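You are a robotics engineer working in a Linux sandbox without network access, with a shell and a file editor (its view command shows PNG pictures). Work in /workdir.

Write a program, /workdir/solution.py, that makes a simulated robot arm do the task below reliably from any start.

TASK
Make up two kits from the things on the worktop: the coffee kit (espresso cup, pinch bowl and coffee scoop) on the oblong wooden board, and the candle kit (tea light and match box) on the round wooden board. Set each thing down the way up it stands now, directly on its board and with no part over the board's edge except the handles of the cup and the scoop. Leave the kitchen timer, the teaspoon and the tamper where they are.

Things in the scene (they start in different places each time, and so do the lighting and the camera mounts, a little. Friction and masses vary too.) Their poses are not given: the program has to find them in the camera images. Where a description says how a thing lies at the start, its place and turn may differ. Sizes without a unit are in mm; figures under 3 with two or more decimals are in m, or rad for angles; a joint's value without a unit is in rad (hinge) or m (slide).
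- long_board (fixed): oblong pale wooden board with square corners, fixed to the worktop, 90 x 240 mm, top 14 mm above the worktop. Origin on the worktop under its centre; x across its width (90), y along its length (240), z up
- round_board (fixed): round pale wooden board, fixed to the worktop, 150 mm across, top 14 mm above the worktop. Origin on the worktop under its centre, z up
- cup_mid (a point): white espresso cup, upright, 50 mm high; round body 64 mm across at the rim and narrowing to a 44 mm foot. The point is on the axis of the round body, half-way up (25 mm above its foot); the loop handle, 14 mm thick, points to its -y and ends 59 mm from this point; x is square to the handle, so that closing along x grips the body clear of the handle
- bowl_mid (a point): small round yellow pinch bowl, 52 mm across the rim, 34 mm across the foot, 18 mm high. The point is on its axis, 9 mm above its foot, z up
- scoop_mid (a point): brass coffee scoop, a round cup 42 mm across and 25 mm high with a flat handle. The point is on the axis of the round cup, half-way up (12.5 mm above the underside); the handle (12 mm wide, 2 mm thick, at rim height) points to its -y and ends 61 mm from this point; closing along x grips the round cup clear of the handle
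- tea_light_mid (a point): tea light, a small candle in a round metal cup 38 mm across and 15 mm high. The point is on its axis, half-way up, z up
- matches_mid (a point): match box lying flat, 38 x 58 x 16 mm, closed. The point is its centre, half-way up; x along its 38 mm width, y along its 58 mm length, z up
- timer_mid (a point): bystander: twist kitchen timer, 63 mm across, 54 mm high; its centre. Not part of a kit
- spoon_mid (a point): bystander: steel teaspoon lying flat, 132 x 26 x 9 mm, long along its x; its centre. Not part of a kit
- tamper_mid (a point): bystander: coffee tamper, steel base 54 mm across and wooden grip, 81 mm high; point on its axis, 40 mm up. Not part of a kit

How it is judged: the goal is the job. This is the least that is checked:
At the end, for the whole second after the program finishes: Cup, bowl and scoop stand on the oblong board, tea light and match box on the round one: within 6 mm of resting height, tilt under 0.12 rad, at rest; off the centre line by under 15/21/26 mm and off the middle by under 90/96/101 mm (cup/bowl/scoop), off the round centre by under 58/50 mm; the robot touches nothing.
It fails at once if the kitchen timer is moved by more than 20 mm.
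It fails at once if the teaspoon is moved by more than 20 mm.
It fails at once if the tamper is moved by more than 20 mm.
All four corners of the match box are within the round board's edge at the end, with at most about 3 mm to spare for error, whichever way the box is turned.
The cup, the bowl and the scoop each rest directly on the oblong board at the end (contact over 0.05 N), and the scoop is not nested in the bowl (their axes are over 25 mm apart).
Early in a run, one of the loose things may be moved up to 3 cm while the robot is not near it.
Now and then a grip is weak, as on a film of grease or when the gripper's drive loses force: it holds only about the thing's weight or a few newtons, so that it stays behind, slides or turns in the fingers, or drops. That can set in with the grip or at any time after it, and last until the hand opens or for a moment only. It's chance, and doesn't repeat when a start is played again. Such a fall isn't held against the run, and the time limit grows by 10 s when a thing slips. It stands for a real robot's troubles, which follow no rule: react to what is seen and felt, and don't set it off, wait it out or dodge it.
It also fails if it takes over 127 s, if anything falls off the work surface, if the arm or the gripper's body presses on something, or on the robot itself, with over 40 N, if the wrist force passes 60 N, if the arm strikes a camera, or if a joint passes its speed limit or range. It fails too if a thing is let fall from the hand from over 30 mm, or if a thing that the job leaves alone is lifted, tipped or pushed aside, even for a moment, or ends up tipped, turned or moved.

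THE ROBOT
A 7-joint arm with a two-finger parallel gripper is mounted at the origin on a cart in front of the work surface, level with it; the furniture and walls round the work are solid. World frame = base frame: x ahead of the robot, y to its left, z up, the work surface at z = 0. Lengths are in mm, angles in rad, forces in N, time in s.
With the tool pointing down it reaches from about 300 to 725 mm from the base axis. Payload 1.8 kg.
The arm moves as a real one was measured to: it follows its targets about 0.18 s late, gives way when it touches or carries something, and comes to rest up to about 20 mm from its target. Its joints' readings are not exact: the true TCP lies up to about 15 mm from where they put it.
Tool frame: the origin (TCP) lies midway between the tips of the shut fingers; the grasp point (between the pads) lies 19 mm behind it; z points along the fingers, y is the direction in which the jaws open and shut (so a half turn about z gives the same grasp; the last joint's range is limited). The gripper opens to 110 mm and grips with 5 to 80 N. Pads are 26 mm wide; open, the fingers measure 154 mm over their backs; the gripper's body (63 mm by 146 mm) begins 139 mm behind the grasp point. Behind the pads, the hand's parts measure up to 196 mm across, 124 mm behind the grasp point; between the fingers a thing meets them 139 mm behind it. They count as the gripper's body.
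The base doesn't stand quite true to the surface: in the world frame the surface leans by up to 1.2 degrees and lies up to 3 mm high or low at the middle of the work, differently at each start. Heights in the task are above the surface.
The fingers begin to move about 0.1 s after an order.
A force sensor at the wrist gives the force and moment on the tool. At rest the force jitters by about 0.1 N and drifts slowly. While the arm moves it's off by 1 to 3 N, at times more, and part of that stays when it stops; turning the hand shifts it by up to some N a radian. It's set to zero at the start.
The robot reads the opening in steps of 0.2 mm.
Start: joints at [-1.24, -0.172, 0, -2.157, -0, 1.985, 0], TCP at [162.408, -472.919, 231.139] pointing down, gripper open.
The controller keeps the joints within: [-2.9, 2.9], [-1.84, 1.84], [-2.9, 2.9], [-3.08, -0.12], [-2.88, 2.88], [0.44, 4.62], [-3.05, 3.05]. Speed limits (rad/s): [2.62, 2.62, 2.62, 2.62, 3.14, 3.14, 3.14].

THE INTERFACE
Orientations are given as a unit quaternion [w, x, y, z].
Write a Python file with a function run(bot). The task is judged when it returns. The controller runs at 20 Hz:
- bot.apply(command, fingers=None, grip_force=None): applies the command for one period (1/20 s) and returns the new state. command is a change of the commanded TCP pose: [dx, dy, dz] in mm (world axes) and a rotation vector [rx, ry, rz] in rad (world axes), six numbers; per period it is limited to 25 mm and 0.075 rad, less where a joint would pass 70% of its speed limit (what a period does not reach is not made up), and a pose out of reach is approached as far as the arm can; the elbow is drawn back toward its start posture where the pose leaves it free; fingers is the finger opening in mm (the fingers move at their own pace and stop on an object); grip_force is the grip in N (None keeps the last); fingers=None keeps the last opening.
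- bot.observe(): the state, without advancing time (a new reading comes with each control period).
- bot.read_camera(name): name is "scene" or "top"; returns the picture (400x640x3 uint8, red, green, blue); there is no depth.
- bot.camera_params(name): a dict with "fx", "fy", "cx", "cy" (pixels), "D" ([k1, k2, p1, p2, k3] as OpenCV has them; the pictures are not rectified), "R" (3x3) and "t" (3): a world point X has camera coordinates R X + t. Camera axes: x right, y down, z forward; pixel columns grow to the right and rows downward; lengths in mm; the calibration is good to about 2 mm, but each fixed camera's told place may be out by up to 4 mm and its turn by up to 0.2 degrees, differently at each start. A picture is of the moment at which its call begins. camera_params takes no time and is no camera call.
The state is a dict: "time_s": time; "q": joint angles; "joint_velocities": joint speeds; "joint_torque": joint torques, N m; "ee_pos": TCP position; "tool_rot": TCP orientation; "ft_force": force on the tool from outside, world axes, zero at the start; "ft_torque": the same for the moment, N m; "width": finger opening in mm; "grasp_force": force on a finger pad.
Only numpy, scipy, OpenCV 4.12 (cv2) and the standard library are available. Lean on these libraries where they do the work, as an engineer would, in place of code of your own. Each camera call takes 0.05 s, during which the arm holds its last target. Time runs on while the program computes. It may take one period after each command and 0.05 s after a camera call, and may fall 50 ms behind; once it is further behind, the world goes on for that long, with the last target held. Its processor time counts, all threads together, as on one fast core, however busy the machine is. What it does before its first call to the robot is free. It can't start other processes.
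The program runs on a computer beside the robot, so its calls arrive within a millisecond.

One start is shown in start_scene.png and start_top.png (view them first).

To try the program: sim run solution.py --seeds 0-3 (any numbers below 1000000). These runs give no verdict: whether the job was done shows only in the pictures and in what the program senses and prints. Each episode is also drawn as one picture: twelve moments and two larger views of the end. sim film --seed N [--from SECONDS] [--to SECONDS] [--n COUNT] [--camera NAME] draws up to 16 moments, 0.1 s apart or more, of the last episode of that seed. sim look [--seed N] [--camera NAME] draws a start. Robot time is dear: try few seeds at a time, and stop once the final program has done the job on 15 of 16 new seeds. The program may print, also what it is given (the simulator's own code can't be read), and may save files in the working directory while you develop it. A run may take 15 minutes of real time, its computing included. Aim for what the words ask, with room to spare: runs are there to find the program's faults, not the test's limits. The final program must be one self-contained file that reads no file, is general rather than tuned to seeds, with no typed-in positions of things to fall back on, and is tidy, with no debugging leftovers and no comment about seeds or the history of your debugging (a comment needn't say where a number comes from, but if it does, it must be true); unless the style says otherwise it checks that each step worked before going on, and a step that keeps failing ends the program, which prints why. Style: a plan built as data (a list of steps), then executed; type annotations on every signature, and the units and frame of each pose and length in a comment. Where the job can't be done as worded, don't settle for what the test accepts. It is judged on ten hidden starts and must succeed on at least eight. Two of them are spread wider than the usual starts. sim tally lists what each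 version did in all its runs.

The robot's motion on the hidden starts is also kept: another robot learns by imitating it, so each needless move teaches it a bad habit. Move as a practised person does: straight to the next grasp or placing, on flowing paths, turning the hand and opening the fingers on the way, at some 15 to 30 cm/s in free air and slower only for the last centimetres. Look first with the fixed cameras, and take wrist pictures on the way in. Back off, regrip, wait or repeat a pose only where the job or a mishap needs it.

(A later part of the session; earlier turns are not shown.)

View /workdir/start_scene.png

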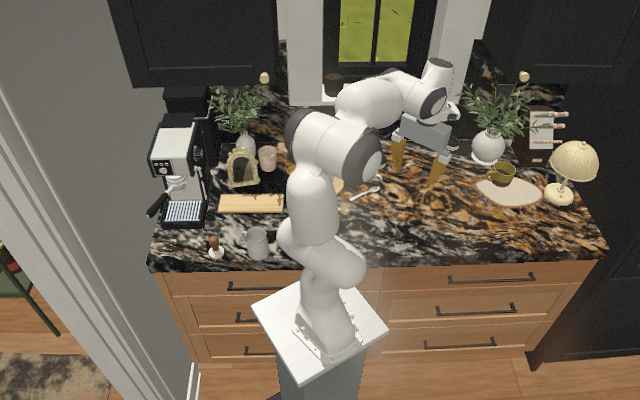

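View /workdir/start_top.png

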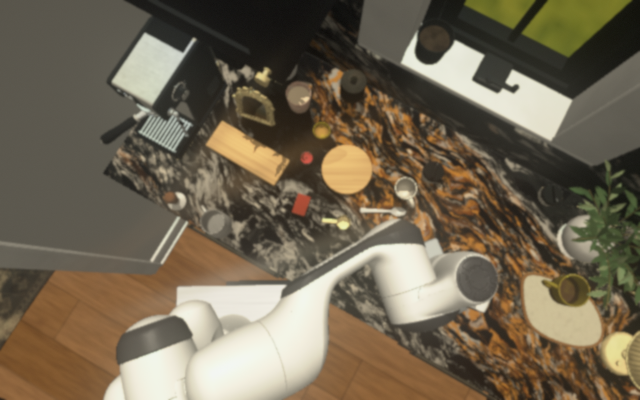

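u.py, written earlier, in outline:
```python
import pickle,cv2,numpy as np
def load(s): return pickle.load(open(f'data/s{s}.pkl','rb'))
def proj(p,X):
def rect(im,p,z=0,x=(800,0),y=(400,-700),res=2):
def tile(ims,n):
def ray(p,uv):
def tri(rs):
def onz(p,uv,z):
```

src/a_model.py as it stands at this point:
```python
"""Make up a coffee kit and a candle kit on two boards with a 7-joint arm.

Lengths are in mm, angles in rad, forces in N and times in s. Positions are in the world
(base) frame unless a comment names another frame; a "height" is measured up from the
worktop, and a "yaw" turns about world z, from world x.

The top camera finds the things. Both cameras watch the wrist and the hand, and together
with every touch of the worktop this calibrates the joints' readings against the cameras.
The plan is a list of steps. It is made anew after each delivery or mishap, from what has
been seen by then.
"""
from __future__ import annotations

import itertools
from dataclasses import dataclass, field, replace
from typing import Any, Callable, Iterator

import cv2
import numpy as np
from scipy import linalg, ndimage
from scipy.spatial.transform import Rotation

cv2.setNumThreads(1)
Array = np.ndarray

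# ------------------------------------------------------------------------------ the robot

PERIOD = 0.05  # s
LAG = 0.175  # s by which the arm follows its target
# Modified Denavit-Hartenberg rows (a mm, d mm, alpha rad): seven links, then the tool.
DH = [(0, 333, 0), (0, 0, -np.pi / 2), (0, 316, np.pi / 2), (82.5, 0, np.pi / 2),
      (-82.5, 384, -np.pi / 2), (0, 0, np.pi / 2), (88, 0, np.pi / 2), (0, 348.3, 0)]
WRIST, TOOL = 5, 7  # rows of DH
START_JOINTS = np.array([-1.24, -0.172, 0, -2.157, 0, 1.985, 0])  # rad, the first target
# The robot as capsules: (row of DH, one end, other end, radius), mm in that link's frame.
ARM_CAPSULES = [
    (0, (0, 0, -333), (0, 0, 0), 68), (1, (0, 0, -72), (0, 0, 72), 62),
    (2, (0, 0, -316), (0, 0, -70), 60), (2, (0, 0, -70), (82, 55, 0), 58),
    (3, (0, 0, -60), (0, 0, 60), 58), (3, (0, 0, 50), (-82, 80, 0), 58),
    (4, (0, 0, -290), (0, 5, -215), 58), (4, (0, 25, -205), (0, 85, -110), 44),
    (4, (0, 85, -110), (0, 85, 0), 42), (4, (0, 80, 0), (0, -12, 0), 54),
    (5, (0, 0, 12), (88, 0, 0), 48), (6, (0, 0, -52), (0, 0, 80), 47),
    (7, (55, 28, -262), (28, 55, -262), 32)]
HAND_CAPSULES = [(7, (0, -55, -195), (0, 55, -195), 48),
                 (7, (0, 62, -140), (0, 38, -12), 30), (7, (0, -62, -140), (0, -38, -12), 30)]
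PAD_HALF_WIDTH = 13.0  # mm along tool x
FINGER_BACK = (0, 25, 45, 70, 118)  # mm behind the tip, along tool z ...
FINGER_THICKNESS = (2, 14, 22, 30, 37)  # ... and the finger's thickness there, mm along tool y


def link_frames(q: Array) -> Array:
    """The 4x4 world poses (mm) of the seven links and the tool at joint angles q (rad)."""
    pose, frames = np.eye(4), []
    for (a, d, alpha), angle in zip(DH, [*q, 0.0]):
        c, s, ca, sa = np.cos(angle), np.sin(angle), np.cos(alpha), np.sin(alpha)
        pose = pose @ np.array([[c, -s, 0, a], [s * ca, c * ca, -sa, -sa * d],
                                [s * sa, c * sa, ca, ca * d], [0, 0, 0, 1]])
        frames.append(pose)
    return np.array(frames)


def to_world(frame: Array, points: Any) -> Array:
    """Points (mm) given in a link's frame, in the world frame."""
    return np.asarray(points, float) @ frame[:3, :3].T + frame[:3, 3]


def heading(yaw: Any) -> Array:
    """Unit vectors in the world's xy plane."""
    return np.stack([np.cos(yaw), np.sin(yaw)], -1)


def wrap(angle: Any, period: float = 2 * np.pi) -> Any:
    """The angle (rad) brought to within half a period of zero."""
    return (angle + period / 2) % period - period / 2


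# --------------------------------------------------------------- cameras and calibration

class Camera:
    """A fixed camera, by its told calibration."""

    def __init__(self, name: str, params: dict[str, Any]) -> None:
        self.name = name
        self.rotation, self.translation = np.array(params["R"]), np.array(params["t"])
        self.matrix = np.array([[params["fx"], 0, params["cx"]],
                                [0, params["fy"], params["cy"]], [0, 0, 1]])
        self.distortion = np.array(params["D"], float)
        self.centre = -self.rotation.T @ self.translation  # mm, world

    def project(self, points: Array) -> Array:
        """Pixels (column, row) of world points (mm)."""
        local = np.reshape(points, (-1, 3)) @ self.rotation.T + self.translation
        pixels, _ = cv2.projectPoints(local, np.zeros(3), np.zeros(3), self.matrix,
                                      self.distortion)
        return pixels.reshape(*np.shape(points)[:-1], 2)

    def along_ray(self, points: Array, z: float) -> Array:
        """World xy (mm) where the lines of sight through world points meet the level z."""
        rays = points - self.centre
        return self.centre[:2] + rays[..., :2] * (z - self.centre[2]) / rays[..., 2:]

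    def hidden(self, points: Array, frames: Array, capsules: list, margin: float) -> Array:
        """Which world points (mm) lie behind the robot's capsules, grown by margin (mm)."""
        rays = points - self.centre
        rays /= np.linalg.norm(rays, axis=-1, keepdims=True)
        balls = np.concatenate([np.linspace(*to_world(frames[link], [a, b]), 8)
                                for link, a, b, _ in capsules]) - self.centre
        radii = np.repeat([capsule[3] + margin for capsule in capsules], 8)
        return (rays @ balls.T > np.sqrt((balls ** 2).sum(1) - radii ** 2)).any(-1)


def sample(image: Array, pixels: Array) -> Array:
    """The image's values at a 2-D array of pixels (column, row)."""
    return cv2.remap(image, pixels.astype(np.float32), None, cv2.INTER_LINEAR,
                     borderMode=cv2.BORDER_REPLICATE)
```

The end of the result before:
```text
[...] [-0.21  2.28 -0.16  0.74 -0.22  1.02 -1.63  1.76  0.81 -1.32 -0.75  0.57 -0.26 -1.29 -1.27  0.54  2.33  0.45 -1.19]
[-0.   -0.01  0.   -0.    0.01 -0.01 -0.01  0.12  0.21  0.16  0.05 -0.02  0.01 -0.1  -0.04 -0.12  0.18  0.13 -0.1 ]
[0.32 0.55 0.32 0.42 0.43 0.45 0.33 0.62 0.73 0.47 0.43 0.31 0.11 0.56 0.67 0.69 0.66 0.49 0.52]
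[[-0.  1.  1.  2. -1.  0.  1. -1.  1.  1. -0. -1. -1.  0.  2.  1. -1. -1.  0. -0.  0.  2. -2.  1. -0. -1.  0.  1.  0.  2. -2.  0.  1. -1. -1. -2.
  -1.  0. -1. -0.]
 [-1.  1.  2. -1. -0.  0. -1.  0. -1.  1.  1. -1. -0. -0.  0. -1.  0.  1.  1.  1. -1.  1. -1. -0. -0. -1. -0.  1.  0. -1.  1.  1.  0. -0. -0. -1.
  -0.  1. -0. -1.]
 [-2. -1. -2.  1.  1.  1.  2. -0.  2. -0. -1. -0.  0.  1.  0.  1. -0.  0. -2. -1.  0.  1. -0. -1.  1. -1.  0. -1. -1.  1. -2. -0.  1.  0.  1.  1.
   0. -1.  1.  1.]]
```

```bash
cd /workdir; python3 - <<'E'
from u import *
# montage pixel positions (seed: cup, scoop)
C={4:((291,167),(303,208)),5:((782,180),(746,97)),6:((1207,140),(1286,180)),7:((1741,131),(1774,167)),10:((1206,520),(1197,475)),11:((1724,470),(1705,526)),14:((1200,883),(1223,849)),15:((1648,820),(1685,800)),17:((817,1170),(692,1159)),19:((1649,1172),(1824,1192)),20:((285,1523),(317,1588)),23:((1699,1558),(1624,1528))}
ims=[]
for s,v in C.items():
  for a,b in v:
    y=300-2*(a%475);x=750-2*(b%350);d=load(s)
    ims.append(rect(d['top'],d['top_p'],10,(x+75,x-75),(y+75,y-75),.5)[...,::-1])
cv2.imwrite('m.png',tile(ims,6))
E
```

View /workdir/m.png

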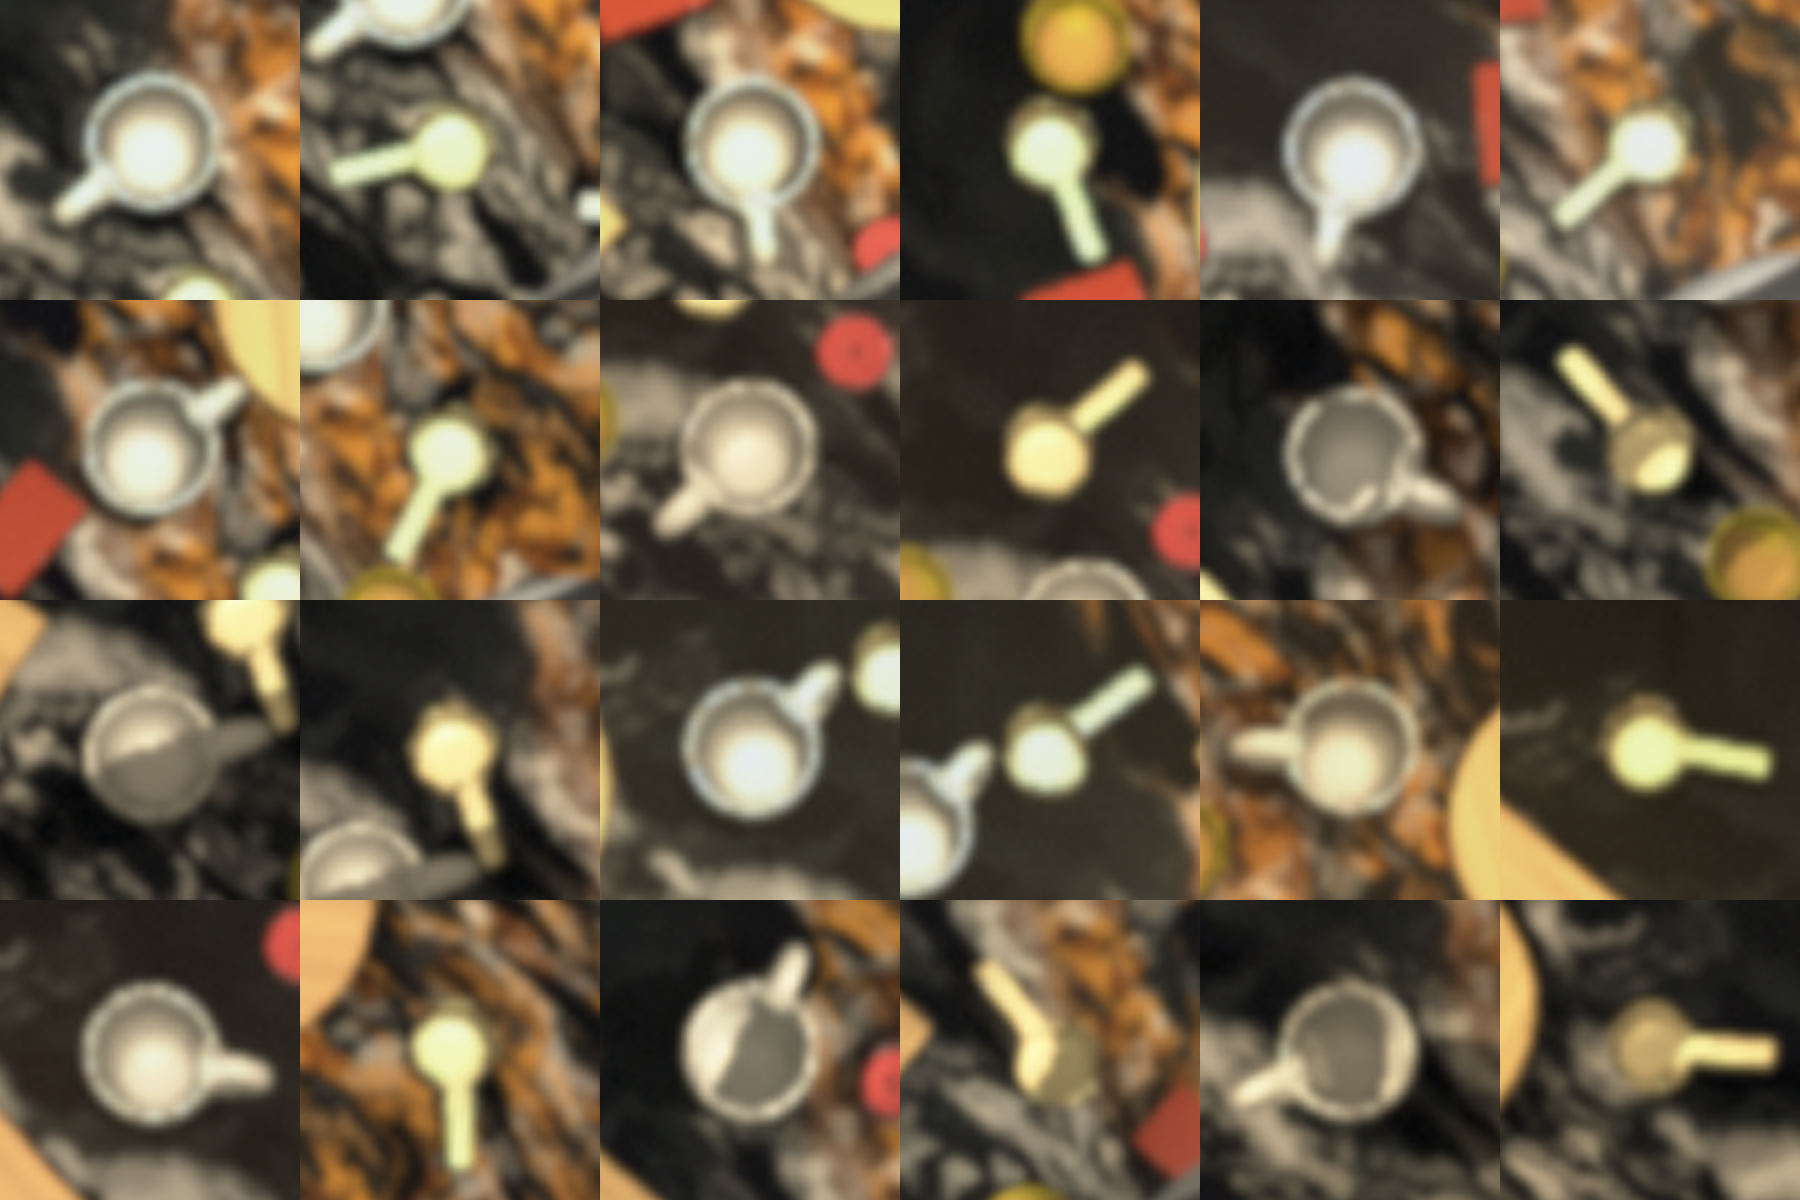

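```bash
cd /workdir; sed -i 's/^FINGER_THICKNESS = (2, 14, 22, 30, 37)/FINGER_THICKNESS = (3, 16, 24, 33, 41)/' src/a_model.py
cat > src/b_calib.py <<'E'


def hand_parts(opening: float) -> list[Array]:
    """Corners (mm, tool frame) of the hand's convex parts: body, finger mounts, fingers."""
    parts = [np.array(list(itertools.product((-24.7, 24.7), (-72, 72), (-228.3, -156.5))))]
    mount = np.array(list(itertools.product((-12, 12), (11.5, 43), (-143.4, -118))))
    finger = np.array([(x, y, -back) for back, thick in zip(FINGER_BACK, FINGER_THICKNESS)
                       for x in (-PAD_HALF_WIDTH, PAD_HALF_WIDTH) for y in (0, thick)])
    return parts + [(part + [0, opening / 2, 0]) * [1, side, 1]
                    for part in (mount, finger) for side in (1, -1)]


def wrist_cap() -> Array:
    """The slanted rim of the dark cap on top of the wrist (mm, the wrist link's frame)."""
    cos, sin = heading(np.linspace(0, 2 * np.pi, 48, endpoint=False)).T
    return np.c_[88.9 + 33.1 * cos, 73.3 - 6.2 * cos, 33.1 * sin]


class Calibration:
    """A Kalman filter over the errors of the joints' readings, the cameras and the worktop.

    It defines the work frame, in which all planning is done: x and y are world coordinates
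    as the top camera sees them, and z is the height above the worktop (mm).
    """

    JOINTS = slice(0, 7)  # rad, true angle less reading
    CAMERA = {"top": slice(7, 13), "scene": slice(13, 19)}  # shift (mm), turn (rad); world
    PLANE = slice(19, 22)  # the worktop's world z (mm) at MIDDLE and its slopes along x and y
    MIDDLE = np.array([450.0, -250.0])  # mm, world
    USUAL_JOINT_ERROR = np.array([-3.0, -7.8, 2.4, -4.7, 15.4, -17.0, -31.4]) / 1000  # rad

    def __init__(self, top: Camera) -> None:
        self.top = top
        self.error = np.r_[self.USUAL_JOINT_ERROR, np.zeros(15)]
        camera = [2.5] * 3 + [0.002] * 3
        self.spread = np.r_[[0.004] * 6, 0.01, camera, camera, 2.5, 0.012, 0.012]
        self.covariance = np.diag(self.spread ** 2)

    def frames(self, q: Array) -> Array:
        """The links' true world poses for the joint readings q (rad)."""
        return link_frames(q + self.error[self.JOINTS])

    def lean(self) -> Rotation:
        """The turn from the work frame's axes to the world's."""
        _, slope_x, slope_y = self.error[self.PLANE]
        return Rotation.from_rotvec([slope_y, -slope_x, 0])

    def height(self, points: Array) -> Array:
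        """Heights (mm) of world points above the worktop."""
        level, *slope = self.error[self.PLANE]
        return points[..., 2] - level - (points[..., :2] - self.MIDDLE) @ slope

    def misplacement(self, camera: Camera, points: Array) -> Array:
        """By how much (mm, world) the camera's told calibration misplaces world points."""
        shift, turn = self.error[self.CAMERA[camera.name]].reshape(2, 3)
        return shift + np.cross(turn, points - camera.centre)

    def pixels(self, camera: Camera, points: Array) -> Array:
        """Where true world points (mm) appear in the camera."""
        return camera.project(points + self.misplacement(camera, points))

    def work_from_world(self, point: Array) -> Array:
        """A true world point (mm) in the work frame."""
        height = self.height(point)
        seen = point + self.misplacement(self.top, point)
        return np.r_[self.top.along_ray(seen, height), height]

    def world_from_work(self, points: Array) -> Array:
        """Points of the work frame (mm) as true world points."""
        on_ray = points - self.misplacement(self.top, points)
        rays = points - self.top.centre
        return on_ray + rays * ((points[..., 2] - self.height(on_ray)) / rays[..., 2])[..., None]

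    def update(self, misfit: Callable[[], Array], noise: Array) -> bool:
        """Take in a measurement whose misfit should be zero, unless it is implausible."""
        estimate, residual, columns = self.error, misfit(), []
        for nudge in np.diag(0.1 * self.spread):
            self.error = estimate + nudge
            columns.append((misfit() - residual) / nudge.sum())
        self.error, jacobian = estimate, np.array(columns).T
        weight = linalg.inv(jacobian @ self.covariance @ jacobian.T + noise)
        if residual @ weight @ residual > 14:
            return False
        gain = self.covariance @ jacobian.T @ weight
        self.error = estimate - gain @ residual
        self.covariance = self.covariance - gain @ jacobian @ self.covariance
        return True

    def use_touch(self, q: Array, height: float) -> None:
        """At the joint readings q (rad) the TCP was felt to be at this height (mm)."""
        self.update(lambda: self.height(self.frames(q)[TOOL:, :3, 3]) - height, np.eye(1) * 0.7)

    def use_texture(self, camera: Camera, point: Array, pixel: Array) -> None:
        """The camera sees at this pixel the worktop's pattern at point (mm, work frame)."""
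        self.update(lambda: self.pixels(camera, self.world_from_work(point)) - pixel,
                    np.eye(2) * 0.3 ** 2)

    def use_picture(self, camera: Camera, image: Array, q: Array) -> int:
        """Match the wrist cap's and the hand's outlines; returns how many could be used."""
        image = cv2.GaussianBlur(image.astype(np.float32), (0, 0), 0.6)
        return 0

    def use_outline(self, camera: Camera, image: Array, q: Array, link: int,
                    parts: list[Array]) -> bool:
        """Find the outline of a link's convex parts (mm, its frame) in a picture taken at q."""
        frames = self.frames(q)
        points, pixels, normals = self.outline(camera, frames[link], parts)
        nearer = [capsule for capsule in ARM_CAPSULES if link == TOOL or capsule[0] < WRIST]
        seen = ~camera.hidden(to_world(frames[link], points), frames, nearer, 5)
        if seen.sum() < 40:
            return False
        found = outline_shift(image, pixels[seen], normals[seen], dark=link == WRIST)
        if found is None:
            return False
        middle = points[seen].mean(0)
        pixel = self.pixels(camera, to_world(frames[link], middle)) + found[0]
        return self.update(
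            lambda: self.pixels(camera, to_world(self.frames(q)[link], middle)) - pixel, found[1])

    def outline(self, camera: Camera, frame: Array, parts: list[Array]) -> list[Array]:
        """The parts' joint silhouette: points (mm, link frame), pixels and outward normals."""
        corners = [self.pixels(camera, to_world(frame, part)).astype(np.float32) for part in parts]
        hulls = [cv2.convexHull(pixels, returnPoints=False)[:, 0] for pixels in corners]
        rows = []
        for part, pixels, hull in zip(parts, corners, hulls):
            others = [other[ring] for other, ring in zip(corners, hulls) if other is not pixels]
            for a, b in zip(hull, np.roll(hull, -1)):
                side = pixels[b] - pixels[a]
                length = float(np.hypot(*side))
                count = max(round(length / 2), int(len(parts) == 1))
                for share in (np.arange(count) + 0.5) / max(count, 1):
                    pixel = pixels[a] + share * side
                    if all(cv2.pointPolygonTest(other, pixel, True) < -1.5 for other in others):
                        rows.append([*(part[a] + share * (part[b] - part[a])), *pixel,
                                     side[1] / length, -side[0] / length])
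        return np.split(np.array(rows), [3, 5], axis=1)


def outline_shift(image: Array, pixels: Array, normals: Array,
                  dark: bool) -> tuple[Array, Array] | None:
    """The shift (pixels) that lays an outline on the picture's edges, and its covariance."""
    def contrast(at: Array) -> Array:
        step = sample(image, at + 0.6 * normals) - sample(image, at - 0.6 * normals)
        grey = step.mean(-1, keepdims=True)
        return grey[..., 0] / 40 if dark else np.linalg.norm(step - 0.7 * grey, axis=-1) / 15

    shifts = np.array(list(itertools.product(np.arange(-7, 7.1, 0.7), repeat=2)))
    rough = shifts[np.tanh(contrast(pixels + shifts[:, None])).mean(1).argmax()]
    offsets = np.linspace(-1.5, 1.5, 31)
    profiles = ndimage.gaussian_filter1d(
        contrast(pixels + rough + offsets[:, None, None] * normals), 2, axis=0, mode="nearest")
    offset = offsets[profiles.argmax(0)]
    sharp = (abs(offset) < 1.35) & (profiles.max(0) > 0.25)
    if sharp.mean() < 0.6:
        return None
    normals, offset = normals[sharp], offset[sharp]
    spread = linalg.inv(normals.T @ normals + 0.01 * np.eye(2))
    return rough + spread @ normals.T @ offset, 0.5 * spread + 0.3 ** 2 * np.eye(2)
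E
python3 - <<'E'
import re
t=open('/workdir/src/b_calib.py').read()
a=t.index("    def use_picture");b=t.index("    def use_outline")
open('/workdir/src/b_calib.py','w').write(t[:a]+t[b:])
E
cat > src/c_vision.py <<'E'


# ----------------------------------------------------------------------------- the things

@dataclass(frozen=True)
class Shape:
    """A thing's size (mm) in its own frame: x along its length or toward its handle, z up."""
    length: float
    width: float
    height: float
    outline_height: float  # of the outline that shows from above
    is_round: bool = True
    handle_end: float = 0.0  # from the axis
    handle_width: float = 0.0
    handle_height: float = 0.0


SHAPES = {
    "long board": Shape(240, 90, 14, 13, is_round=False),
    "round board": Shape(150, 150, 14, 13),
    "match box": Shape(58, 38, 16, 14, is_round=False),
    "tea light": Shape(38, 38, 15, 14),
    "bowl": Shape(52, 52, 18, 16),
    "scoop": Shape(42, 42, 25, 10, handle_end=61, handle_width=12, handle_height=25),
    "cup": Shape(64, 64, 50, 48, handle_end=59, handle_width=14, handle_height=42),
    "timer": Shape(63, 63, 54, 30),
    "tamper": Shape(32, 32, 81, 66),  # its grip
    "teaspoon": Shape(132, 11, 9, 5, is_round=False),  # its stem
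}
FOOT_WIDTH = {"tamper": 54.0, "teaspoon": 26.0}  # mm, where wider than the part that is matched
KITS = {"long board": ("cup", "bowl", "scoop"), "round board": ("tea light", "match box")}
BOARD_OF = {name: board for board, kit in KITS.items() for name in kit}
BYSTANDERS = ("timer", "tamper", "teaspoon")
BOARD_HEIGHT = 14.0  # mm


@dataclass(frozen=True)
class Spot:
    """Where a thing stands, in the work frame."""
    xy: Array  # mm, its axis or centre
    yaw: float = 0.0  # rad, of its own x
    base: float = 0.0  # mm, the height of its underside
    score: float = 0.0  # how well a picture showed it there, up to 1
    seen: float = -np.inf  # s, when the top camera last showed it there


def in_frame_of(spot: Spot, xy: Array) -> Array:
    """Points xy (mm, work frame) in the frame of a thing standing at spot."""
    return (xy - spot.xy) @ np.array([heading(spot.yaw), heading(spot.yaw + np.pi / 2)]).T


def inset(name: str, spot: Spot, xy: Array) -> Array:
    """How far (mm) points xy of the work frame lie inside a thing's outline."""
    shape, local = SHAPES[name], abs(in_frame_of(spot, xy))
    if shape.is_round:
        return shape.width / 2 - np.linalg.norm(local, axis=-1)
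    return np.minimum(shape.length / 2 - local[..., 0], shape.width / 2 - local[..., 1])


# --------------------------------------------------------------------------------- vision

# The room's frame: origin at the robot's base, x into the worktop, y along its front edge.
ROOM = Spot(np.zeros(2), -0.54)
CELL = 2.0  # mm per pixel of a view
VIEW_HEIGHT = 20.0  # mm, of the level onto which pictures are rectified
VIEW_CORNER = np.array([100.0, -800.0])  # mm, work frame; rows run along x, columns along y
GRID = VIEW_CORNER + CELL * np.moveaxis(np.mgrid[:328, :544], 0, -1)  # mm, work frame
COARSE = 4  # pixels of a view per pixel of its coarse maps
GOOD_SCORE = 0.5


def ramp(value: Array, zero: float, one: float) -> Array:
    """A soft threshold, from 0 at the value zero to 1 at the value one."""
    return np.clip((value - zero) / (one - zero), 0, 1)


def shrink(image: Array) -> Array:
    """A view's map at the coarse scale."""
    return cv2.resize(image, None, fx=1 / COARSE, fy=1 / COARSE, interpolation=cv2.INTER_AREA)


def enlarge(image: Array) -> Array:
    """A coarse map at a view's scale."""
    return cv2.resize(image.astype(np.float32), None, fx=COARSE, fy=COARSE)


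def at_height(xy: Array, height: Any) -> Array:
    """Points xy (mm) with a height (mm) as their third coordinate."""
    return np.concatenate([xy, np.broadcast_to(height, xy.shape[:-1])[..., None]], -1)


def template(shape: Shape) -> Array:
    """Rows (x, y, z in mm, outward direction in rad, weight) along a thing's own outline."""
    radius, half = shape.width / 2, shape.length / 2
    if shape.is_round:
        gap = 0.45 if shape.handle_end else 0.08
        rows = [(*(radius * heading(angle)), shape.outline_height, angle, 1)
                for angle in np.linspace(gap, 2 * np.pi - gap, 40)]
    else:
        rows = [(x, side * radius, shape.outline_height, side * np.pi / 2, 1)
                for side in (1, -1) for x in np.linspace(3 - half, half - 3, 14)]
        rows += [(side * half, y, shape.outline_height, np.arccos(side), radius / half * 2)
                 for side in (1, -1) for y in np.linspace(3 - radius, radius - 3, 8)]
    if shape.handle_end:
        rows += [(x, side * shape.handle_width / 2, shape.handle_height, side * np.pi / 2, 1.5)
                 for side in (1, -1) for x in np.linspace(radius + 7, shape.handle_end - 5, 7)]
    return np.array(rows)


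TEMPLATES = {name: template(shape) for name, shape in SHAPES.items()}


class View:
    """One picture, rectified onto GRID, with the maps by which things are told apart."""

    def __init__(self, camera: Camera, image: Array, calibration: Calibration, frames: Array,
                 time: float) -> None:
        self.camera, self.frames, self.time = camera, frames, time
        level = calibration.world_from_work(at_height(shrink(GRID), VIEW_HEIGHT))
        colour = sample(image, enlarge(calibration.pixels(camera, level)))
        # The worktop has black veins everywhere, so the darkest nearby colour is the haze.
        haze = cv2.blur(cv2.erode(shrink(colour), np.ones((25, 25))), (25, 25))
        colour = np.maximum(colour - enlarge(haze) + 10, 1)
        few = shrink(colour).reshape(-1, 3)
        grey = few[(few.min(1) > 0.7 * few.max(1)) & (abs(few.max(1) - 135) < 65)]
        self.colour = colour / np.median(grey / grey.mean(1, keepdims=True), 0)
        red, green, blue = cv2.split(self.colour)
        self.value = np.maximum(np.maximum(red, green), blue)
        self.yellow = (2 * green - red - blue) / (self.value + 15)  # below zero for red
        self.warm = (red - blue) / (self.value + 15)
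        # Edges as vectors at twice the gradient's angle, so that their polarity drops out.
        root = np.sqrt(self.colour)
        along_x, along_y = cv2.Sobel(root, -1, 0, 1), cv2.Sobel(root, -1, 1, 0)
        xx, yy, xy = (cv2.transform(a * b, np.ones((1, 3))) for a, b in
                      ((along_x, along_x), (along_y, along_y), (along_x, along_y)))
        strength = np.sqrt(xx + yy) + 1e-3
        self.edges = cv2.merge([xx - yy, 2 * xy]) / (strength * (strength + 4))[..., None]

    def paint(self, name: str) -> Array:
        """A map of how well each pixel's colour suits the thing, from 0 to 1."""
        value, yellow, warm = self.value, self.yellow, self.warm
        if name in KITS:
            return ramp(yellow, -0.02, 0.03) * ramp(warm, 0.05, 0.12) * ramp(value, 40, 70)
        if name in ("tea light", "match box"):
            return ramp(yellow, -0.2, -0.4) * ramp(value, 25, 45)
        if name == "bowl":
            return ramp(yellow, 0.08, 0.2) * ramp(warm, 0.4, 0.55)
        if name == "scoop":
            return (ramp(yellow, 0.03, 0.08) * ramp(warm, 0.5, 0.38) * ramp(value, 40, 70))
        if name == "timer":
            return ramp(warm, 0.3, 0.15) * ramp(value, 90, 65)
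        if name == "tamper":
            return ramp(warm, 0.25, 0.45) * ramp(abs(yellow + 0.08), 0.2, 0.12)
        return ramp(abs(warm), 0.25, 0.15) * ramp(abs(yellow), 0.12, 0.07) * ramp(value, 55, 95)

    def shows(self, name: str, xy: Array, yaw: float) -> bool:
        """Whether the robot leaves a thing at xy (mm, work frame) and yaw (rad) in full view."""
        points = self.outline_points(name, np.array([[*xy, yaw]]), 0)[0]
        return not self.camera.hidden(points, self.frames, ARM_CAPSULES + HAND_CAPSULES, 2).any()

    @staticmethod
    def outline_points(name: str, poses: Array, base: float) -> Array:
        """A thing's outline (mm, work frame) for each row (x, y, yaw) of poses."""
        x, y, z = TEMPLATES[name].T[:3, :, None]
        yaw = poses[:, 2:]
        xy = poses[:, None, :2] + x * heading(yaw) + y * heading(yaw + np.pi / 2)
        return at_height(xy, z[:, 0] + base)

    def scores(self, name: str, paint: Array, poses: Array, base: float) -> Array:
        """How well edges and colour fit a thing at each row (x mm, y mm, yaw rad) of poses."""
        points = self.camera.along_ray(self.outline_points(name, poses, base), VIEW_HEIGHT)
        pixels = (points - VIEW_CORNER)[..., ::-1] / CELL
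        direction, weight = TEMPLATES[name].T[3:]
        direction = direction + poses[:, 2:]
        outward = heading(direction)[..., ::-1] * 5 / CELL
        edge = (sample(self.edges, pixels) * heading(2 * direction)).sum(-1)
        inside, outside = sample(paint, pixels - outward), sample(paint, pixels + outward)
        fit = edge * (0.3 + 0.4 * inside) + 0.45 * inside - 0.2 * outside
        return fit @ weight / weight.sum()

    def fit(self, name: str, paint: Array, xy: Array, base: float) -> Spot:
        """The best-fitting pose of a thing near xy (mm, work frame), standing at base (mm)."""
        shape = SHAPES[name]
        turns = shape.handle_end > 0 or not shape.is_round
        steps = np.array(list(itertools.product((0, -1, 1), (0, -1, 1), (0, -1, 1)[:1 + 2 * turns])))
        yaws = np.linspace(0, 2 * np.pi if shape.handle_end else np.pi, 48 if turns else 1)
        poses = np.array([(xy[0] + x, xy[1] + y, yaw) for yaw in yaws
                          for x, y in ((0, 0), (3, 0), (-3, 0), (0, 3), (0, -3))])
        for size in (3, 2, 2, 1, 1, 0.5, 0.25):
            best = poses[self.scores(name, paint, poses, base).argmax()]
            poses = best + steps * size * [1, 1, 1.5 / shape.length]
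        score = float(self.scores(name, paint, best[None], base)[0])
        return Spot(best[:2], float(best[2]), base, score,
                    self.time if self.camera.name == "top" else -np.inf)

    def likely_places(self, name: str, paint: Array, region: Array, count: int) -> Array:
        """The few points (mm, work frame) in a mask of GRID that look most like the thing."""
        shape = SHAPES[name]
        reach = int((shape.length / 2 + 12) / CELL)
        column, row, columns, rows = cv2.boundingRect(region.astype(np.uint8))
        crop = np.s_[max(row - reach, 0):row + rows + reach,
                     max(column - reach, 0):column + columns + reach]
        around = CELL * np.moveaxis(np.mgrid[-reach:reach + 1, -reach:reach + 1], 0, -1)
        response = np.full(region[crop].shape, -np.inf)
        for yaw in np.arange(0, np.pi, np.pi if shape.is_round else 1.2 * shape.width / shape.length):
            depth = inset(name, Spot(np.zeros(2), yaw), around)
            inside, outside = depth > 1, (depth < -2) & (depth > -10)
            kernel = inside / inside.sum() - 0.6 * outside / outside.sum()
            response = np.maximum(response, cv2.filter2D(paint[crop], -1, kernel))
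        if shape.is_round:
            ring = (abs(depth) < 2) / (abs(depth) < 2).sum()
            twice = heading(2 * np.arctan2(around[..., 1], around[..., 0]))
            for k in range(2):
                response += cv2.filter2D(self.edges[crop][..., k], -1, ring * twice[..., k])
        peaks = region[crop] & (response == ndimage.maximum_filter(response, 7))
        places = GRID[crop][peaks][np.argsort(-response[peaks])[:count]]
        return at_height(places, VIEW_HEIGHT)

    def find(self, name: str, region: Array, boards: dict[str, Spot], count: int) -> list[Spot]:
        """Fits of a thing at the likeliest places of a mask of GRID, the best first."""
        paint, height, found = self.paint(name), SHAPES[name].outline_height, []
        for place in self.likely_places(name, paint, region, count):
            raised = self.camera.along_ray(place, BOARD_HEIGHT + height)
            base = BOARD_HEIGHT * any(inset(*board, raised) > 0 for board in boards.items())
            found.append(self.fit(name, paint, self.camera.along_ray(place, base + height), base))
        return sorted(found, key=lambda spot: -spot.score)
E
cat > tv.py <<'E'
import sys,time,types
open('lib.py','w').write(''.join(open(f'src/{f}.py').read() for f in ('a_model','b_calib','c_vision')))
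from lib import *
from u import *
room=in_frame_of(ROOM,GRID)
REG=(room[...,0]>240)&(room[...,0]<760)&(room[...,1]<400)&(room[...,1]>-420)
def draw(v,name,sp,im,col=(0,255,0)):
    P=v.camera.along_ray(v.outline_points(name,np.array([[*sp.xy,sp.yaw]]),sp.base)[0],VIEW_HEIGHT)
    for p in (P-VIEW_CORNER)/CELL: 
        if 0<=p[0]<327 and 0<=p[1]<543: im[int(round(p[0])),int(round(p[1]))]=col
if __name__=='__main__':
  ims=[];print(list(SHAPES))
  for s in range(40):
    d=load(s);cam=Camera('top',d['top_p']);cal=Calibration(cam);F=cal.frames(d['state']['q'])
    t=time.time();v=View(cam,d['top'].astype(np.float32),cal,F,0);t1=time.time()
    vis=enlarge(cam.hidden(at_height(shrink(GRID),20.),F,ARM_CAPSULES+HAND_CAPSULES,2))<.5
    im=np.clip(v.colour,0,255).astype(np.uint8)[...,::-1].copy();B={};o=''
    for n in SHAPES:
        f=v.find(n,REG&vis,B if n not in KITS else {},3)
        if n in KITS:B[n]=f[0]
        f2=[x for x in f if np.linalg.norm(x.xy-f[0].xy)>15]
        o+=' %.2f%s/%.2f'%(f[0].score,' ' if v.shows(n,f[0].xy,f[0].yaw) else 'h',f2[0].score if f2 else 0)
        draw(v,n,f[0],im,(0,255,0) if n in BOARD_OF else (255,0,255))
    print('%2d'%s,o,'%.3f %.3f'%(t1-t,time.time()-t1));im=im[::-1,::-1][20:290,30:505].copy();cv2.putText(im,str(s),(5,25),0,.8,(255,255,255),2);ims.append(im)
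  cv2.imwrite('m.png',tile(ims[:24],4))
E
OMP_NUM_THREADS=1 python3 tv.py
```

View /workdir/m.png

```text
['long board', 'round board', 'match box', 'tea light', 'bowl', 'scoop', 'cup', 'timer', 'tamper', 'teaspoon']
 0  0.62 /0.44 0.92 /0.34 0.31h/0.00 0.40h/0.23 0.84 /0.18 0.95 /0.63 0.84 /0.57 0.68 /0.63 0.80 /0.66 0.59h/0.55 0.039 0.775
 1  0.87 /0.30 0.91 /0.35 0.87 /0.37 0.88 /0.61 0.73 /0.19 0.89 /0.74 0.95 /0.64 0.76 /0.42 0.66 /0.53 0.57h/0.57 0.022 0.780
 2  0.84 /0.59 0.96 /0.31 0.82 /0.33 0.79 /0.58 0.91 /0.16 0.82 /0.59 0.85 /0.66 0.68 /0.61 0.69 /0.64 0.62 /0.56 0.018 0.788
 3  0.88 /0.35 0.88 /0.29 0.84 /0.41 0.94 /0.61 0.95 /0.20 0.93 /0.59 0.90 /0.67 0.64 /0.63 0.76 /0.65 0.54 /0.53 0.018 0.786
 4  0.61 /0.53 0.92 /0.31 0.82 /0.38 0.88 /0.61 0.97 /0.19 0.87 /0.69 0.87 /0.64 0.71 /0.64 0.73 /0.66 0.77 /0.60 0.017 0.781
 5  0.84 /0.35 0.90 /0.32 0.90 /0.27 0.61 /0.59 0.83 /0.21 0.95 /0.47 0.79 /0.72 0.76 /0.65 0.69 /0.67 0.65 /0.62 0.018 0.776
 6  0.88 /0.64 0.86 /0.35 0.83 /0.38 0.87 /0.58 0.81 /0.18 0.92 /0.67 0.92 /0.58 0.79 /0.49 0.77 /0.66 0.52 /0.47 0.017 0.780
 7  0.86 /0.30 0.85 /0.28 0.89 /0.37 0.88 /0.62 0.53h/0.21 0.93 /0.66 0.89 /0.72 0.67 /0.64 0.80 /0.65 0.63 /0.57 0.018 0.735
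 8  0.90 /0.37 0.83 /0.32 0.74 /0.44 1.00 /0.56 0.74h/0.19 0.52 /0.51 0.76 /0.66 0.73 /0.65 0.79 /0.66 0.60h/0.58 0.018 0.691
 9  0.93 /0.26 0.92 /0.36 0.73h/0.33 0.84 /0.58 0.87 /0.17 0.88 /0.62 0.84 /0.61 0.66 /0.64 0.74 /0.65 0.60h/0.60 0.014 0.661
10  0.84 /0.33 0.91 /0.28 0.73 /0.36 0.94 /0.58 0.76 /0.20 0.97 /0.65 0.92 /0.74 0.63 /0.60 0.75 /0.66 0.56 /0.52 0.013 0.683
11  0.90 /0.31 1.01 /0.37 0.78h/0.43 0.99 /0.58 0.79h/0.15 0.94 /0.63 0.90 /0.52 0.66 /0.56 0.75 /0.64 0.71 /0.63 0.020 0.660
12  0.86 /0.31 0.95 /0.30 0.82h/0.43 0.94 /0.58 0.70 /0.22 0.66 /0.45 0.86 /0.74 0.72 /0.50 0.78 /0.65 0.59 /0.58 0.017 0.671
13  0.90 /0.25 0.94 /0.30 0.90 /0.40 0.87 /0.60 0.74 /0.21 0.66 /0.59 0.95 /0.67 0.73 /0.60 0.76 /0.66 0.62 /0.54 0.018 0.692
14  0.86 /0.28 0.88 /0.35 0.81 /0.34 0.66h/0.60 0.17 /0.16 0.93 /0.67 0.89 /0.61 0.70 /0.65 0.81 /0.66 0.52 /0.49 0.017 0.720
15  0.90 /0.31 0.84 /0.25 0.85 /0.26 0.60 /0.58 0.78 /0.21 0.96 /0.44 0.95 /0.74 0.62 /0.58 0.78 /0.67 0.59 /0.56 0.015 0.785
16  0.89 /0.28 0.86 /0.35 0.85 /0.35 0.90 /0.62 0.92 /0.18 0.95 /0.49 0.78 /0.59 0.64 /0.61 0.78 /0.66 0.81 /0.63 0.019 0.805
17  0.93 /0.29 0.99 /0.32 0.25h/0.07 0.59h/0.21 0.80 /0.18 0.95 /0.67 0.83 /0.53 0.60 /0.55 0.79 /0.65 0.58 /0.55 0.017 0.809
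18  0.81 /0.25 0.81 /0.31 0.86 /0.41 0.83 /0.61 0.95 /0.17 0.64 /0.61 0.87 /0.64 0.71 /0.63 0.67 /0.65 0.63 /0.57 0.019 0.830
19  0.84 /0.31 0.92 /0.30 0.80 /0.43 1.00 /0.58 0.21 /0.17 0.91 /0.68 0.98 /0.74 0.82 /0.63 0.78 /0.52 0.59 /0.53 0.018 0.821
20  0.91 /0.46 0.87 /0.38 0.45h/0.37 0.87 /0.13 0.17 /0.16 0.77 /0.70 0.94 /0.59 0.60 /0.47 0.72 /0.63 0.59h/0.49 0.018 0.837
21  0.82 /0.55 0.90 /0.31 0.87 /0.46 0.93 /0.61 0.73 /0.17 0.84 /0.45 0.70h/0.68 0.78 /0.60 0.81 /0.53 0.55 /0.47 0.018 0.829
22  0.87 /0.36 0.89 /0.35 0.70 /0.44 1.01 /0.64 0.82 /0.20 0.91 /0.68 0.94 /0.68 0.64 /0.53 0.81 /0.66 0.81 /0.59 0.017 0.825
23  0.83 /0.57 0.91 /0.29 0.80 /0.31 0.79 /0.57 0.73 /0.18 0.85 /0.65 0.87 /0.60 0.73 /0.52 0.72 /0.68 0.59h/0.52 0.019 0.735
24  0.85 /0.31 0.86 /0.24 0.86 /0.35 0.87 /0.62 0.63 /0.20 0.78 /0.58 0.94 /0.57 0.73 /0.64 0.74 /0.67 0.65 /0.59 0.019 0.826
25  0.67 /0.52 0.83 /0.35 0.89 /0.37 0.86 /0.65 0.88 /0.20 0.79 /0.57 0.89 /0.57 0.66 /0.46 0.64 /0.61 0.61 /0.56 0.020 0.833
26  0.90 /0.28 0.91 /0.33 0.88 /0.37 0.89 /0.60 0.16 /0.16 0.95 /0.67 0.85 /0.70 0.61 /0.55 0.67 /0.66 0.61 /0.58 0.019 0.829
27  0.87 /0.35 0.95 /0.28 0.46 /0.44 1.00 /0.23 0.73 /0.17 0.94 /0.45 0.92 /0.66 0.69 /0.63 0.68 /0.65 0.62 /0.57 0.018 0.834
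28  0.84 /0.54 0.93 /0.33 0.90 /0.04 0.60 /0.59 0.81h/0.17 0.88 /0.66 0.84 /0.61 0.72 /0.64 0.75 /0.65 0.48 /0.47 0.018 0.839
29  0.87 /0.62 0.95 /0.29 0.79 /0.37 0.91 /0.56 0.88 /0.21 0.91 /0.72 0.73 /0.55 0.63 /0.55 0.75 /0.66 0.63 /0.57 0.018 0.726
30  0.88 /0.52 0.94 /0.30 0.80 /0.06 0.56 /0.55 0.80 /0.19 0.64 /0.55 0.99 /0.58 0.66 /0.59 0.68 /0.65 0.58 /0.44 0.014 0.671
31  0.85 /0.28 0.90 /0.32 0.44 /0.11 0.98 /0.24 0.81h/0.17 0.95 /0.49 0.86 /0.55 0.73 /0.54 0.83 /0.66 0.58 /0.55 0.014 0.808
32  0.88 /0.28 0.83h/0.39 0.52h/0.42 0.88 /0.20 0.85 /0.21 0.85 /0.65 0.88 /0.77 0.68 /0.67 0.72 /0.67 0.64 /0.64 0.020 0.779
33  0.89 /0.27 0.88 /0.25 0.90 /0.38 0.93 /0.61 0.84h/0.19 0.96 /0.71 0.92 /0.71 0.67 /0.46 0.72 /0.67 0.57 /0.56 0.014 0.732
34  0.87 /0.32 0.95 /0.29 0.84 /0.40 0.91 /0.57 0.79 /0.20 0.91 /0.79 0.80 /0.64 0.60 /0.53 0.79 /0.64 0.79 /0.59 0.018 0.740
35  0.91 /0.29 0.92 /0.35 0.91 /0.34 0.80 /0.61 0.79 /0.16 0.89 /0.45 0.76 /0.57 0.57 /0.49 0.69 /0.65 0.59 /0.55 0.016 0.670
36  0.85 /0.27 0.81 /0.34 0.84h/0.38 0.94 /0.60 0.73 /0.18 0.94 /0.73 0.88 /0.59 0.72 /0.67 0.71 /0.66 0.76 /0.54 0.018 0.718
37  0.87 /0.30 0.84 /0.28 0.87 /0.47 1.02 /0.60 0.92 /0.20 0.89 /0.62 0.93 /0.66 0.69 /0.54 0.68 /0.66 0.60h/0.54 0.015 0.679
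38  0.85 /0.27 0.91 /0.32 0.85 /0.45 1.01 /0.63 0.86 /0.18 0.58 /0.58 0.90 /0.62 0.64 /0.63 0.68 /0.66 0.68h/0.60 0.016 0.719
39  0.85 /0.28 0.90 /0.32 0.83 /0.07 0.60 /0.60 0.97 /0.19 0.87 /0.45 0.82 /0.67 0.67 /0.45 0.67 /0.66 0.59 /0.55 0.017 0.663
```

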